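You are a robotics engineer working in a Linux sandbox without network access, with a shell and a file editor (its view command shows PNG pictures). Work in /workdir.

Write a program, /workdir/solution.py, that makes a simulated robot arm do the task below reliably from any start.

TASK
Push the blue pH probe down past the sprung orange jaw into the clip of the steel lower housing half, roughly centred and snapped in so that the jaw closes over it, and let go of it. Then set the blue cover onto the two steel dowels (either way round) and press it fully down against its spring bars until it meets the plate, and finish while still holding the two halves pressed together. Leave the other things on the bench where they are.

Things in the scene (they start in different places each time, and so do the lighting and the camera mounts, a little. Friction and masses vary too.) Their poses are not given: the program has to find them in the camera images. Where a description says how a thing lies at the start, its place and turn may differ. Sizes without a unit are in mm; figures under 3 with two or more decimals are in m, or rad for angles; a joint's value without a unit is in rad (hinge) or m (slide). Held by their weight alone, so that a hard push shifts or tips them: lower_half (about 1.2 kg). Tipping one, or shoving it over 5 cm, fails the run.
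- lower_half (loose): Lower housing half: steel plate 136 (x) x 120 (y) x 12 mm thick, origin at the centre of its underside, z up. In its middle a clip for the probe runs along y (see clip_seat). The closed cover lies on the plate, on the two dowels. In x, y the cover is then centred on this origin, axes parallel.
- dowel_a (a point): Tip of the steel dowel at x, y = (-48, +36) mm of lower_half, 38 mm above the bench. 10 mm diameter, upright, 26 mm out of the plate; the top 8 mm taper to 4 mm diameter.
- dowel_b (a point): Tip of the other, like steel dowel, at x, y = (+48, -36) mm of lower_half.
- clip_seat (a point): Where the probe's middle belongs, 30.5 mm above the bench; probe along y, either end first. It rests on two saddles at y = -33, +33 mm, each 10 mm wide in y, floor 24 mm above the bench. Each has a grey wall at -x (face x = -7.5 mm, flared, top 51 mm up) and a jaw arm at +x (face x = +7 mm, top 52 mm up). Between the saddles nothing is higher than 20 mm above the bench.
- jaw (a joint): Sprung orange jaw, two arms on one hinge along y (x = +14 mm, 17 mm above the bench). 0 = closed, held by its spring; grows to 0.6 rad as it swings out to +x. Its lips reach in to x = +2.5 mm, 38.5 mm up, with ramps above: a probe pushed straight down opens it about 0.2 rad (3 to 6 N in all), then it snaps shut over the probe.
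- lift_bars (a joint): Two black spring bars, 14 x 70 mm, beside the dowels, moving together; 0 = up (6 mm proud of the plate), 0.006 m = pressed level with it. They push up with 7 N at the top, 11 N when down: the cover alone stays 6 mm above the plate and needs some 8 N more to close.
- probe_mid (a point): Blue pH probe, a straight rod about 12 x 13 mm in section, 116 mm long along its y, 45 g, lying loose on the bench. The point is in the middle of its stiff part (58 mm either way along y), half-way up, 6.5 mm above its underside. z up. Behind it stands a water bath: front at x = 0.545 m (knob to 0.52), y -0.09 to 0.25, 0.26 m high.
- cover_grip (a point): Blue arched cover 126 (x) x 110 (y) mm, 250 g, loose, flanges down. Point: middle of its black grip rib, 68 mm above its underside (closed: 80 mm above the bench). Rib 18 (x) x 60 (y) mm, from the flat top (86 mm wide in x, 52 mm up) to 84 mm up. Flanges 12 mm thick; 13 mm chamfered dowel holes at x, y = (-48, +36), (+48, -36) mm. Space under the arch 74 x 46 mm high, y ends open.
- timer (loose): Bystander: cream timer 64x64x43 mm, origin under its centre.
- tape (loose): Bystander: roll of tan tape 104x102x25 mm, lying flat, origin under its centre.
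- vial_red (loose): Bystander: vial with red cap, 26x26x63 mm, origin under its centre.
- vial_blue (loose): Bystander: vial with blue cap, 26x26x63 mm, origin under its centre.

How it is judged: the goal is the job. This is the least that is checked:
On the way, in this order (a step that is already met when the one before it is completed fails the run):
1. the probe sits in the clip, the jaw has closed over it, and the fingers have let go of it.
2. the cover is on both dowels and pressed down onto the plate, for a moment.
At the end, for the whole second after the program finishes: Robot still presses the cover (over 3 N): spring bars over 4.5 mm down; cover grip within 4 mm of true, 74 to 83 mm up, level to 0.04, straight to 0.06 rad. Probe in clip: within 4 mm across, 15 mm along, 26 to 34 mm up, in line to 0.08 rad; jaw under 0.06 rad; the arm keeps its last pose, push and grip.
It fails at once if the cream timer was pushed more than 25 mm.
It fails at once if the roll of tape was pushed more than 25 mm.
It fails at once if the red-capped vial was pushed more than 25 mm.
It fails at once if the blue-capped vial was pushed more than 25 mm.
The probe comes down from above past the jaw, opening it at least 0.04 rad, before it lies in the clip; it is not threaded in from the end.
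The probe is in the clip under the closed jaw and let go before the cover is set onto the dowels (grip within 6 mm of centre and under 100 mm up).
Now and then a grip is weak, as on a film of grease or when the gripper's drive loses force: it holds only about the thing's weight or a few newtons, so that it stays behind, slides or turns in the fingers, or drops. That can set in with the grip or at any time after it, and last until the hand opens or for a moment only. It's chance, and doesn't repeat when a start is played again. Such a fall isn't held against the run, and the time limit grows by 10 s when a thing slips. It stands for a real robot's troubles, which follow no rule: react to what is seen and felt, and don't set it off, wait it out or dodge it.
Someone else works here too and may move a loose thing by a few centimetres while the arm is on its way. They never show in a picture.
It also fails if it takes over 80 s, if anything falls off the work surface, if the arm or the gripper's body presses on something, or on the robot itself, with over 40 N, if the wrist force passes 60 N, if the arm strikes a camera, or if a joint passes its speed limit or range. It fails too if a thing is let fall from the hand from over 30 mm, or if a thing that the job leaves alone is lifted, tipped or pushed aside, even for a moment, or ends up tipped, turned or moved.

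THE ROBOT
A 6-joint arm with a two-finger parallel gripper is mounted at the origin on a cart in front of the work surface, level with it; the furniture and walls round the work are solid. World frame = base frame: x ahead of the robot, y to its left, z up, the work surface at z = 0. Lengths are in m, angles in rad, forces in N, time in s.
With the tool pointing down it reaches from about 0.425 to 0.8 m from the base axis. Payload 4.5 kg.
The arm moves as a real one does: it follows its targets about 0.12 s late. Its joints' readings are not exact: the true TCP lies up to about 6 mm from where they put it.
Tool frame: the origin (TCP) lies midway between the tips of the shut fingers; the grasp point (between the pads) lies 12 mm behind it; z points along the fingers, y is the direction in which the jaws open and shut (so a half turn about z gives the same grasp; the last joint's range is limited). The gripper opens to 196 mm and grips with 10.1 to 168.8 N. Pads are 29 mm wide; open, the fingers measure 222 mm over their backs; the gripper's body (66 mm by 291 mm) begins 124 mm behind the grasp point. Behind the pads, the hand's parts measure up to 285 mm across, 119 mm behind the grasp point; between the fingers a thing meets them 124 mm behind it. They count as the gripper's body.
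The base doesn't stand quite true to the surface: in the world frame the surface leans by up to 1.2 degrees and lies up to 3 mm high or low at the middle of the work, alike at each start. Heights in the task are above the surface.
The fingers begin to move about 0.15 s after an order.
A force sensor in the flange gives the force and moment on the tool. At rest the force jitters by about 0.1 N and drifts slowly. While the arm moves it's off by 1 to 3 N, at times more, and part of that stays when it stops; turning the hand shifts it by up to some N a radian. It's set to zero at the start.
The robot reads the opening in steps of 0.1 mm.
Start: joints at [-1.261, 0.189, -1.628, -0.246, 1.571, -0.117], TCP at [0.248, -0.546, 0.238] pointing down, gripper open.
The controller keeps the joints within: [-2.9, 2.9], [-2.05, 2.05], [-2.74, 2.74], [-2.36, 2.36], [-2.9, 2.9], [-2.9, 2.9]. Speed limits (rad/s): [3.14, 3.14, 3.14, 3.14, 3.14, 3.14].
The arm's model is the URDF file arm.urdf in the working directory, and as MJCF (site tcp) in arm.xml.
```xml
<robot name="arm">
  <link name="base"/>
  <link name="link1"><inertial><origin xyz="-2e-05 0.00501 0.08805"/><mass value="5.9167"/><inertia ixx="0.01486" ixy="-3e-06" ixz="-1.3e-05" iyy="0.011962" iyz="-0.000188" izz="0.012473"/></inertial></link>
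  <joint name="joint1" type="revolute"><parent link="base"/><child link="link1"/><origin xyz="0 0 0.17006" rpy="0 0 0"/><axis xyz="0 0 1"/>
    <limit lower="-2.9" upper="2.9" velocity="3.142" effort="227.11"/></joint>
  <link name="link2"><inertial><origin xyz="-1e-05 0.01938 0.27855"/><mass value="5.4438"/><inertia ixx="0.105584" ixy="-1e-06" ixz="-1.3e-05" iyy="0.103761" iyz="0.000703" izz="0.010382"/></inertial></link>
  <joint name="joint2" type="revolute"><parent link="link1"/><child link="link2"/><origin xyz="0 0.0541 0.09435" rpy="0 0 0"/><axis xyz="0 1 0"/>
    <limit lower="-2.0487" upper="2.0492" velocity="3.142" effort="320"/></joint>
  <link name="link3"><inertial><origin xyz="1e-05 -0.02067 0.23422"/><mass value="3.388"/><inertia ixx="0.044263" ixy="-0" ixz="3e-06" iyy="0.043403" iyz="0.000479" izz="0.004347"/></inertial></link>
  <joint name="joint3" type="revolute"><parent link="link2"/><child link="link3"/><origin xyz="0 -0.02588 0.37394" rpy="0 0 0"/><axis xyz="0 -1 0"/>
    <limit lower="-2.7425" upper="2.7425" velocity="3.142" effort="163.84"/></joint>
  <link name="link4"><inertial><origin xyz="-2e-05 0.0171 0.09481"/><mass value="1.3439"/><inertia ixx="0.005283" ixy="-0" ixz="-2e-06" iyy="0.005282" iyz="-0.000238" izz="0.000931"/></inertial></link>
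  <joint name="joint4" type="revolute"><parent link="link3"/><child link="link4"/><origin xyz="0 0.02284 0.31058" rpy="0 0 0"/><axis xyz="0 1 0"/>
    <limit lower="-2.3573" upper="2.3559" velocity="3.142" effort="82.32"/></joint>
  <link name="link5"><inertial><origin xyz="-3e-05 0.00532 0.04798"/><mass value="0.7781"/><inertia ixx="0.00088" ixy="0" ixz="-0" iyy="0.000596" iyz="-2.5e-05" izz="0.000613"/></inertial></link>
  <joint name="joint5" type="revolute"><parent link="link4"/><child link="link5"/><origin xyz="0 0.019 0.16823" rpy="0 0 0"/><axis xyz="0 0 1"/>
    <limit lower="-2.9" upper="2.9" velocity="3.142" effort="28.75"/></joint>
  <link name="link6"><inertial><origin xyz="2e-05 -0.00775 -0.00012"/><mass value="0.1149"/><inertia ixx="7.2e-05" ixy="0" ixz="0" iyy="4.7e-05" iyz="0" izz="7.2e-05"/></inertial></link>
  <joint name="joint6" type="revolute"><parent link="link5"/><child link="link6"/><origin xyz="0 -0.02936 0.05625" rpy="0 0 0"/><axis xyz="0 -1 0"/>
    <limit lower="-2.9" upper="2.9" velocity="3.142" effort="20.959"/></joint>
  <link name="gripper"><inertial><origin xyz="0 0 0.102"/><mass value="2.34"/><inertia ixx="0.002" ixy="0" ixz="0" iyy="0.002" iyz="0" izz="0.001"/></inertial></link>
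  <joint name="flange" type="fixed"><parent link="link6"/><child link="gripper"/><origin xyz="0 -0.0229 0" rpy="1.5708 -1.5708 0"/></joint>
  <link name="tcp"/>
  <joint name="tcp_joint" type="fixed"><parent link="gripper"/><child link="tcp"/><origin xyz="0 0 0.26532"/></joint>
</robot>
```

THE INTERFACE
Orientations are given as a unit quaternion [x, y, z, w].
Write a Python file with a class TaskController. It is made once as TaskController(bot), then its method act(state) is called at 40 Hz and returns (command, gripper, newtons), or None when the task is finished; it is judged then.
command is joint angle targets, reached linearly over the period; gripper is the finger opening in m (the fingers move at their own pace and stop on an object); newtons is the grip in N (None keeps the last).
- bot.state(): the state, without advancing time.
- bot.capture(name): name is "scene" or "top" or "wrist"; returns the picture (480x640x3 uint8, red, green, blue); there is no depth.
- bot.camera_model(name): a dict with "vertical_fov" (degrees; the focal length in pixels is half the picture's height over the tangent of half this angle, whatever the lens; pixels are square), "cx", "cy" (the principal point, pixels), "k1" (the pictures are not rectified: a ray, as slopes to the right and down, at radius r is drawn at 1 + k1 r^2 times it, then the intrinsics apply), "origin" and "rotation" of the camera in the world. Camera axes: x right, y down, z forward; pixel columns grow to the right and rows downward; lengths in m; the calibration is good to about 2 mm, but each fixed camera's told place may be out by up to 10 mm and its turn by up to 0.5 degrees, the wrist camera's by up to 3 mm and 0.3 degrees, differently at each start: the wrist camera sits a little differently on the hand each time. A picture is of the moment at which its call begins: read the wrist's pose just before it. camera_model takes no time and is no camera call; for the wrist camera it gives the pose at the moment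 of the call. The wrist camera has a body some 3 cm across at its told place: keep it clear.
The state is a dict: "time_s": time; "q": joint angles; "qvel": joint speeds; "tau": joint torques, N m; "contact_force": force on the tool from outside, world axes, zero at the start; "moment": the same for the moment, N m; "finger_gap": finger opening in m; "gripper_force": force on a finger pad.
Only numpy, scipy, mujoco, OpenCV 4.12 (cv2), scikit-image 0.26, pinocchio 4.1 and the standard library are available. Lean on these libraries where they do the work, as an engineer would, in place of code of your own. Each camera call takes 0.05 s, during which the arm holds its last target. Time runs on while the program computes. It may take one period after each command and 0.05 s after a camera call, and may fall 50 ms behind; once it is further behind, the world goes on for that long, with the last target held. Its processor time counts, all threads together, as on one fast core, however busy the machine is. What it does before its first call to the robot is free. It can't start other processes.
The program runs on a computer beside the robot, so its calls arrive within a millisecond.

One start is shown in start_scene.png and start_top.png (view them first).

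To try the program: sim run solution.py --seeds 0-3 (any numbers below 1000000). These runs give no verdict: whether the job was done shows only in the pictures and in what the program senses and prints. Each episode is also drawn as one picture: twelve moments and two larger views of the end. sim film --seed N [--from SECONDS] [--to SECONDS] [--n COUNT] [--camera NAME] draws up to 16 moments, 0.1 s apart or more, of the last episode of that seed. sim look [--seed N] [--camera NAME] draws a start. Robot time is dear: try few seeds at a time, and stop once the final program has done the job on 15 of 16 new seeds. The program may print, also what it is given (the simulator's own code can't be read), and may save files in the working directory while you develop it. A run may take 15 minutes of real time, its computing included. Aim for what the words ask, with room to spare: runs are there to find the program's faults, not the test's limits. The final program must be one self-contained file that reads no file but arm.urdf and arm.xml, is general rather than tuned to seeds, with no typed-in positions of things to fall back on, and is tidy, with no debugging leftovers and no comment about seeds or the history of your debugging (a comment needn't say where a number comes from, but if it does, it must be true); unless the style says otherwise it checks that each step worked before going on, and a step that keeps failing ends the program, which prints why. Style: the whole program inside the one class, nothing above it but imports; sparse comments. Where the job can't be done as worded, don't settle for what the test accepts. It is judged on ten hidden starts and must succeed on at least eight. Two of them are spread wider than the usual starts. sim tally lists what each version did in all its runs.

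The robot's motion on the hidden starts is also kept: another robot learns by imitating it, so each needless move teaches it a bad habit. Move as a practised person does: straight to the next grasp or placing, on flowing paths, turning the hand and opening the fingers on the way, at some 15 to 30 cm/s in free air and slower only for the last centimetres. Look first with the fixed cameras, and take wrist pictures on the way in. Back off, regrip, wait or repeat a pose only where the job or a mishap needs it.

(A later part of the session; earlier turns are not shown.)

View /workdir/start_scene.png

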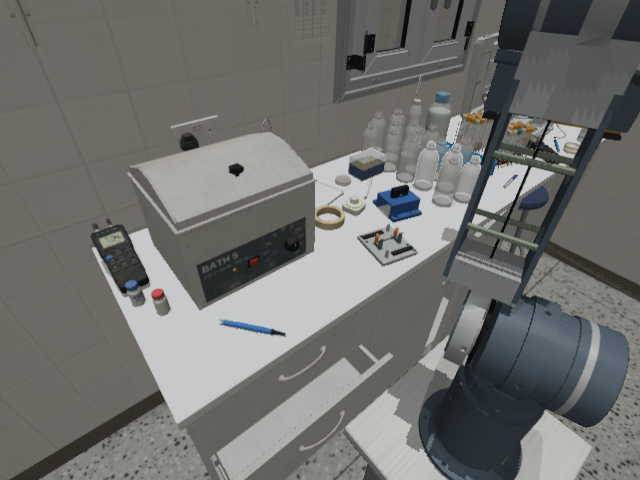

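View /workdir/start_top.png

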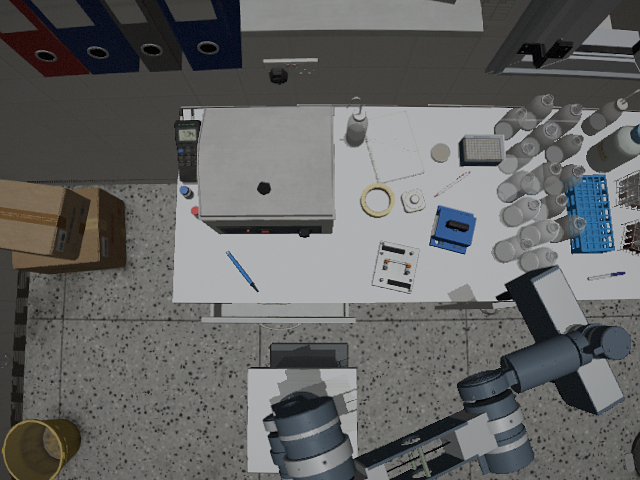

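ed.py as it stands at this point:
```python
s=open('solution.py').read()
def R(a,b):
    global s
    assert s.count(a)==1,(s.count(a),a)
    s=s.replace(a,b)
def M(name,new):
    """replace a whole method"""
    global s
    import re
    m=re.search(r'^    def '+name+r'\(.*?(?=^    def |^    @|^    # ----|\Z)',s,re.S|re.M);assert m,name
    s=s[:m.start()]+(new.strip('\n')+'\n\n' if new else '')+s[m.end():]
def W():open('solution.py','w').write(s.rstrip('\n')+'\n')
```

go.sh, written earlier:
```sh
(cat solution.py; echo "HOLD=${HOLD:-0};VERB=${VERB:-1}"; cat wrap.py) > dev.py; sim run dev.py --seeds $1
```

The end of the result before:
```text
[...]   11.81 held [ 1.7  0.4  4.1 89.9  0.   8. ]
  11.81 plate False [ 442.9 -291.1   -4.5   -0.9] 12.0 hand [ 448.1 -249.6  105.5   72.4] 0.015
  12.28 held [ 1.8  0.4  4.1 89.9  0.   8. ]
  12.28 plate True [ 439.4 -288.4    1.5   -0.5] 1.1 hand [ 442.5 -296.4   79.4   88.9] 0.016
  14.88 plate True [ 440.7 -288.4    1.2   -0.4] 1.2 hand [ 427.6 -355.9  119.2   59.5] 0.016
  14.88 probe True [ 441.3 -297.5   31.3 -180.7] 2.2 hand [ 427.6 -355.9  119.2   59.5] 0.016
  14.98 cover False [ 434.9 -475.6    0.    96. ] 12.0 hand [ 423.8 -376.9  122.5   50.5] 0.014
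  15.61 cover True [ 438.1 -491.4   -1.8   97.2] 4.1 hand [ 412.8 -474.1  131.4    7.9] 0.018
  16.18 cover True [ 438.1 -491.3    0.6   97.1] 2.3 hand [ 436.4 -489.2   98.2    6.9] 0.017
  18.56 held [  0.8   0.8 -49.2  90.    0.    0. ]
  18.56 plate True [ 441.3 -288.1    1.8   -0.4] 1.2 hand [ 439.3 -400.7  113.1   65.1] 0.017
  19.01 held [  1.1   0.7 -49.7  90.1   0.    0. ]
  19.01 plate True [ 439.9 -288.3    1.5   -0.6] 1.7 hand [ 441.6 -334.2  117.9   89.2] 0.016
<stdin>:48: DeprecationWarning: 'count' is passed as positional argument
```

```bash
cd /workdir; python - <<'E'
from ed import *
R("gap * 500 + 2, 4)","gap * 500 + 2, 3)")
M('_track_held','''
    def _track_held(self, view):
        """Measures how the thing sits in the hand, trying first what a firm grip allows."""
        if self.held.name == "cover":
            spreads = [0.002, 0.01, 0.0003, 1e-4, 1e-4, 0.02], [0.002, 0.02, 0.03, 0.2, 1e-4, 0.02]
        elif self.grasp.by_ends:
            spreads = ([0.005, 0.001, 0.0003, 1e-4, 1e-4, 0.1],)
        else:
            spreads = ([0.003, 0.02, 0.0003, 1e-4, 1e-4, 0.01],)
        for spread in spreads:
            fit = self._fit(self.shapes[self.held.name], view, view.open, view.hand @ self.held.frame, spread, 24)
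            if fit and fit.support > 0.75 and fit.count > 15:
                self.held.frame = np.linalg.inv(view.hand) @ fit.frame
                return
''')
R("< 0.0045 and","< 0.005 and")
W()
E
cat > brief.sh <<'E'
grep -v -E "^ +[0-9.]+ (find|mount)" | awk '/ grasp /{k=$3$4; if(k==l && $0 !~ /room [0-7] |room -/)next; l=k} {print}' | cut -c1-170
E
for s in 20 25 7 23; do sh go.sh $s | sh brief.sh; done
```

```text
seed 20: ran (19.91 s, 0.38 s of it while the program computed)
  peaks (forces smoothed over 0.04 s; joint_speed as a share of its limit): {'wrist_N': 18.63, 'joint_speed': 0.53}; upsets: ['probe was moved 26 mm at 2.2 s']
  printed:
    Probe clipped in, cover pressed down.
    saved r3
    0.00 grasp probe ends [466.2  18.5   5.   -6.   -8.    0. ] room 25 open 142 draw 0 cpu 0.028
    1.41 track plate True 0.54 (0.73, 83, 1.4) [ 473.8 -254.3   -2.5   -0.4    0.    -0. ] hand [ 300.1 -390.3  207.8  -49.2]
    2.56 track probe True 0.7 (0.94, 78, 2.6) [446.7  43.    5.  172.6   0.    0. ] hand [400.4 -89.9 148.6 -17.6]
    3.13 track probe True 0.84 (0.96, 94, 1.9) [444.6  39.1   5.3 172.6   0.    0. ] hand [424.3  39.6 111.7  -7.2]
    3.56 track probe True 0.87 (0.95, 93, 1.3) [444.7  39.2   6.8 172.7   0.    0. ] hand [437.9  41.6  53.7  -7.3]
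    4.76 feel True dz 2.7 z 3.0 [-6.6 -4.3  6.6]
    5.13 closed 0.11564200000000001 35.07945314515382
    6.48 held (0.91, 40, 0.3) [   1.     0.     6.5 -179.6   -0.    -0. ] jaw 0
    6.48 track plate True 0.63 (0.98, 114, 0.6) [ 469.7 -243.8    0.5   -0.1    0.    -0. ] hand [ 450.4 -131.3  102.4   -3.4]
    6.71 held (0.89, 39, 0.3) [   1.1    0.     6.5 -179.6   -0.    -0. ] jaw 1.0
    6.71 track plate True 0.4 (0.96, 65, 1.1) [ 470.5 -243.5   -0.    -0.     0.    -0. ] hand [ 452.1 -193.9  105.    -1.9]
    7.21 held (0.89, 39, 0.3) [   1.2    0.     6.5 -179.5   -0.    -0. ] jaw 1.0
    7.21 track plate True 0.35 (0.99, 67, 1.3) [ 471.1 -243.6   -0.5    0.3    0.    -0. ] hand [ 464.3 -244.1   82.4   -0.5]
    8.86 feel True dz 1.4 z 24.9 [-6.3 -1.7 13.6]
    9.08 grasp cover side [ 469.  -440.1   56.7  -36.    -6.9    0. ] room 19 open 44 draw 0 cpu 0.002
    10.16 track cover True 0.73 (0.97, 158, 3.2) [ 463.2 -430.5   -2.6   52.     0.     0. ] hand [ 455.8 -343.9  127.4  -20.3]
    10.53 track cover True 0.66 (0.94, 120, 2.6) [ 464.4 -430.    -2.    51.8    0.     0. ] hand [ 449.4 -418.8  129.4  -36.2]
    10.81 track cover True 0.55 (0.98, 114, 2.2) [ 464.2 -429.8   -1.3   51.8    0.     0. ] hand [ 460.9 -428.9  100.6  -38. ]
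    12.01 feel True dz 0.9 z 51.6 [-3.7  0.6  5.4]
    12.38 closed 0.017822 64.6885569094502
    13.83 held (0.77, 86, 0.3) [  1.2   0.8 -52.   90.   -0.    0. ] jaw 1.0
    13.83 track plate True 0.71 (0.99, 123, 0.5) [ 472.6 -242.7    0.3   -0.5    0.    -0. ] hand [ 468.2 -360.8  114.8   41.5]
    14.56 held (0.94, 105, 0.3) [  1.3   0.3 -52.   89.9  -0.    0. ] jaw 1.0
    14.56 track plate True 0.29 (1.0, 50, 0.9) [ 471.4 -243.2    0.4   -0.5    0.    -0. ] hand [ 473.3 -289.2  118.9   89.3]
    16.78 feel False dz 2.5 z 66.8 [-2.6 -8.8  6.5]
    18.61 press True dz 0.2 [-5.4  3.2 20.3] tilt [-1.43, 1.04]
seed 20 drawn, picture: /workdir/pics/film_7_20.png
1 run
seed 25: stopped at 21.20 s: the force at the wrist passed 60 N (21.2 s, 0.38 s of it while the program computed)
  peaks (forces smoothed over 0.04 s; joint_speed as a share of its limit): {'wrist_N': 64.52, 'joint_speed': 0.4}
  printed:
    5.2 s: a bump while carrying the probe
    BIG FORCE 10.375 [-26.2  13.4  37.1] 6.00 feel True dz -20.9 z 3.8 [-7.7  0.2 19.9]
    7.60 track plate False 0.1 None [ 451.2 -279.9   -0.3 -186.4   -0.     0. ] hand [398.4 -59.  197.7  49.2]
    7.60 track probe True 0.85 (1.0, 98, 4.8) [422.8 -30.9   6.2 139.3  -0.   -0. ] hand [398.4 -59.  197.7  49.2]
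    7.60 grasp probe side [422.8 -30.9   1.7  49.3  -8.    0. ] room 18 open 38 draw 0 cpu 0.004
    7.67 track probe True 0.92 (0.98, 96, 3.3) [422.8 -30.9   6.1 139.3  -0.   -0. ] hand [397.4 -60.1 198.8  49.2]
    8.57 track probe True 0.89 (0.99, 93, 3.5) [422.5 -31.    6.1 139.4  -0.   -0. ] hand [406.2 -51.5 111.2  49.4]
    8.97 track probe True 0.67 (0.97, 68, 3.6) [422.2 -31.3   6.2 139.4   0.   -0. ] hand [417.8 -37.8  54.1  49.4]
    10.12 feel True dz 3.3 z 4.0 [-3.9  1.2 11.1]
    10.7 s: a bump while carrying the probe
    16.1 s: a bump while carrying the probe
seed 25 drawn, picture: /workdir/pics/film_8_25.png
1 run
seed 7: ran (20.96 s, 0.28 s of it while the program computed)
  peaks (forces smoothed over 0.04 s; joint_speed as a share of its limit): {'wrist_N': 19.98, 'joint_speed': 0.58}
  printed:
    Probe clipped in, cover pressed down.
    saved r4
    0.00 grasp probe ends [518.4 239.3   8.  -36.  -20.1   0. ] room 23 open 142 draw 0 cpu 0.040
    1.88 track plate True 0.6 (1.0, 138, 0.8) [ 471.6 -179.2   -2.2 -192.1   -0.     0. ] hand [ 344.3 -234.8  196.1  -54.1]
    3.31 track probe True 0.67 (0.93, 75, 2.8) [517.2 233.9   8.7 145.4   0.   -0. ] hand [412.2 150.8 143.3 -39.9]
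    3.96 track probe True 0.86 (0.94, 92, 1.9) [515.8 233.7   8.4 145.6   0.   -0. ] hand [492.9 250.  117.4 -35. ]
    4.38 track probe True 0.81 (0.95, 93, 1.4) [515.9 233.8   8.6 145.6   0.   -0. ] hand [510.5 238.9  59.7 -34.5]
    5.86 feel True dz 0.7 z 6.8 [-4.6  1.   6.6]
    6.23 closed 0.115508 35.085832955015235
    8.16 held (0.93, 42, 0.3) [   0.4   -0.     2.5 -180.3  -16.     0.1] jaw 0
    8.16 track plate True 0.76 (1.0, 126, 0.5) [ 469.3 -179.6   -0.6 -191.8   -0.     0. ] hand [442.4 -55.6 107.5 -18.6]
    8.46 held (0.93, 42, 0.3) [   0.4    0.     2.5 -180.2  -16.     0. ] jaw -1.0
    8.46 track plate True 0.41 (1.0, 68, 1.1) [ 470.1 -178.7   -0.6 -192.    -0.     0. ] hand [ 451.6 -137.   110.1  -14.1]
    8.86 held (0.91, 41, 0.3) [   0.5    0.     2.4 -180.2  -16.     0.1] jaw -1.0
    8.86 track plate True 0.41 (1.0, 68, 1.3) [ 470.8 -178.5   -0.6 -191.9   -0.     0. ] hand [ 466.  -177.9   84.7  -11.8]
    10.46 feel True dz 1.8 z 29.2 [-5.4  2.4 11.8]
    10.68 grasp cover side [ 539.5 -378.1   55.   120.     0.     0. ] room 19 open 44 draw 0 cpu 0.000
    12.11 track plate True 0.78 (1.0, 136, 0.5) [ 472.3 -178.1    1.6 -191.8   -0.     0. ] hand [ 514.1 -293.   124.8   55.7]
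    12.11 track probe True 0.8 (0.83, 81, 2.0) [ 471.6 -177.9   30.2 -191.7    0.1    0. ] hand [ 514.1 -293.   124.8   55.7]
    12.18 track cover True 0.15 (1.0, 56, 0.1) [ 529.  -381.1    3.    30.3    0.     0. ] hand [ 518.4 -304.9  126.5   62.6]
    12.51 track cover True 0.36 (0.98, 103, 3.9) [ 529.3 -381.3   -1.7   30.1    0.     0. ] hand [ 535.6 -351.1  133.1   89.7]
    13.23 track cover True 0.54 (0.99, 113, 1.8) [ 529.6 -381.2   -0.9   30.2    0.     0. ] hand [ 530.4 -383.2  101.3  120.2]
    14.53 feel True dz 0.1 z 51.2 [-6.5 -0.9  5.7]
    14.91 closed 0.017822 59.9604942149017
    15.88 held (0.99, 109, 0.3) [ -0.1   0.9 -52.  -90.1  -0.    0. ] jaw -1.0
    15.88 track plate True 0.8 (0.99, 135, 0.5) [ 471.8 -178.3    0.6 -191.6   -0.     0. ] hand [ 476.7 -286.4  118.1   89.7]
    16.21 held (0.89, 98, 0.3) [ -0.1   0.9 -52.  -90.1  -0.    0. ] jaw -1.0
    16.21 track plate True 0.32 (1.0, 52, 0.8) [ 471.2 -178.5    0.3 -191.7   -0.     0. ] hand [ 463.5 -223.6  120.    78.7]
    18.43 feel False dz 2.7 z 67.0 [-8.6  2.3  8.1]
    19.66 press True dz 0.8 [-7.6  2.4 20.6] tilt [0.51, 0.65]
seed 7 drawn, picture: /workdir/pics/film_9_7.png
1 run
seed 23: stopped at 6.73 s: the force at the wrist passed 60 N (6.73 s, 0.31 s of it while the program computed)
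  peaks (forces smoothed over 0.04 s; joint_speed as a share of its limit): {'wrist_N': 61.85, 'joint_speed': 0.5}; upsets: ['probe was moved 27 mm at 3.1 s']
  printed:
    BIG FORCE 6.7083 [-51.9 -28.   71.1] 0.00 find plate True [ 467.6 -192.5    3.  -198.     0.     0. ]
    0.00 grasp probe side [531.3 316.1   6.   -7.6 -12.    0. ] room 14 open 60 draw 0 cpu 0.028
    1.71 track plate True 0.76 (1.0, 138, 0.8) [ 465.3 -188.2   -2.4 -196.7   -0.     0. ] hand [ 324.7 -286.7  205.3  -48.2]
    3.53 track probe True 0.79 (0.99, 97, 2.9) [559.2 335.4 -10.4  45.8  -0.   -0. ] hand [466.5 199.7 142.6 -15.6]
    3.53 grasp probe side [559.2 335.4 -15.9  90.    4.   -0. ] room 4 open 73 draw 0 cpu 0.048
    5.66 track probe True 0.9 (0.93, 91, 3.1) [554.  324.8 -10.3  46.3  -0.   -0. ] hand [559.7 310.   95.4  89.9]
    5.66 grasp probe side [554.  324.8 -15.8  90.5  -4.   -0. ] room 3 open 73 draw 0 cpu 0.048
    6.26 track probe True 0.76 (1.0, 79, 3.2) [553.  326.4 -10.1  46.3  -0.   -0. ] hand [555.4 318.6  38.4  90.4]
    6.26 grasp probe side [553.  326.4 -15.6  90.5  -4.   -0. ] room 2 open 73 draw 0 cpu 0.040
seed 23 drawn, picture: /workdir/pics/film_10_23.png
1 run
```

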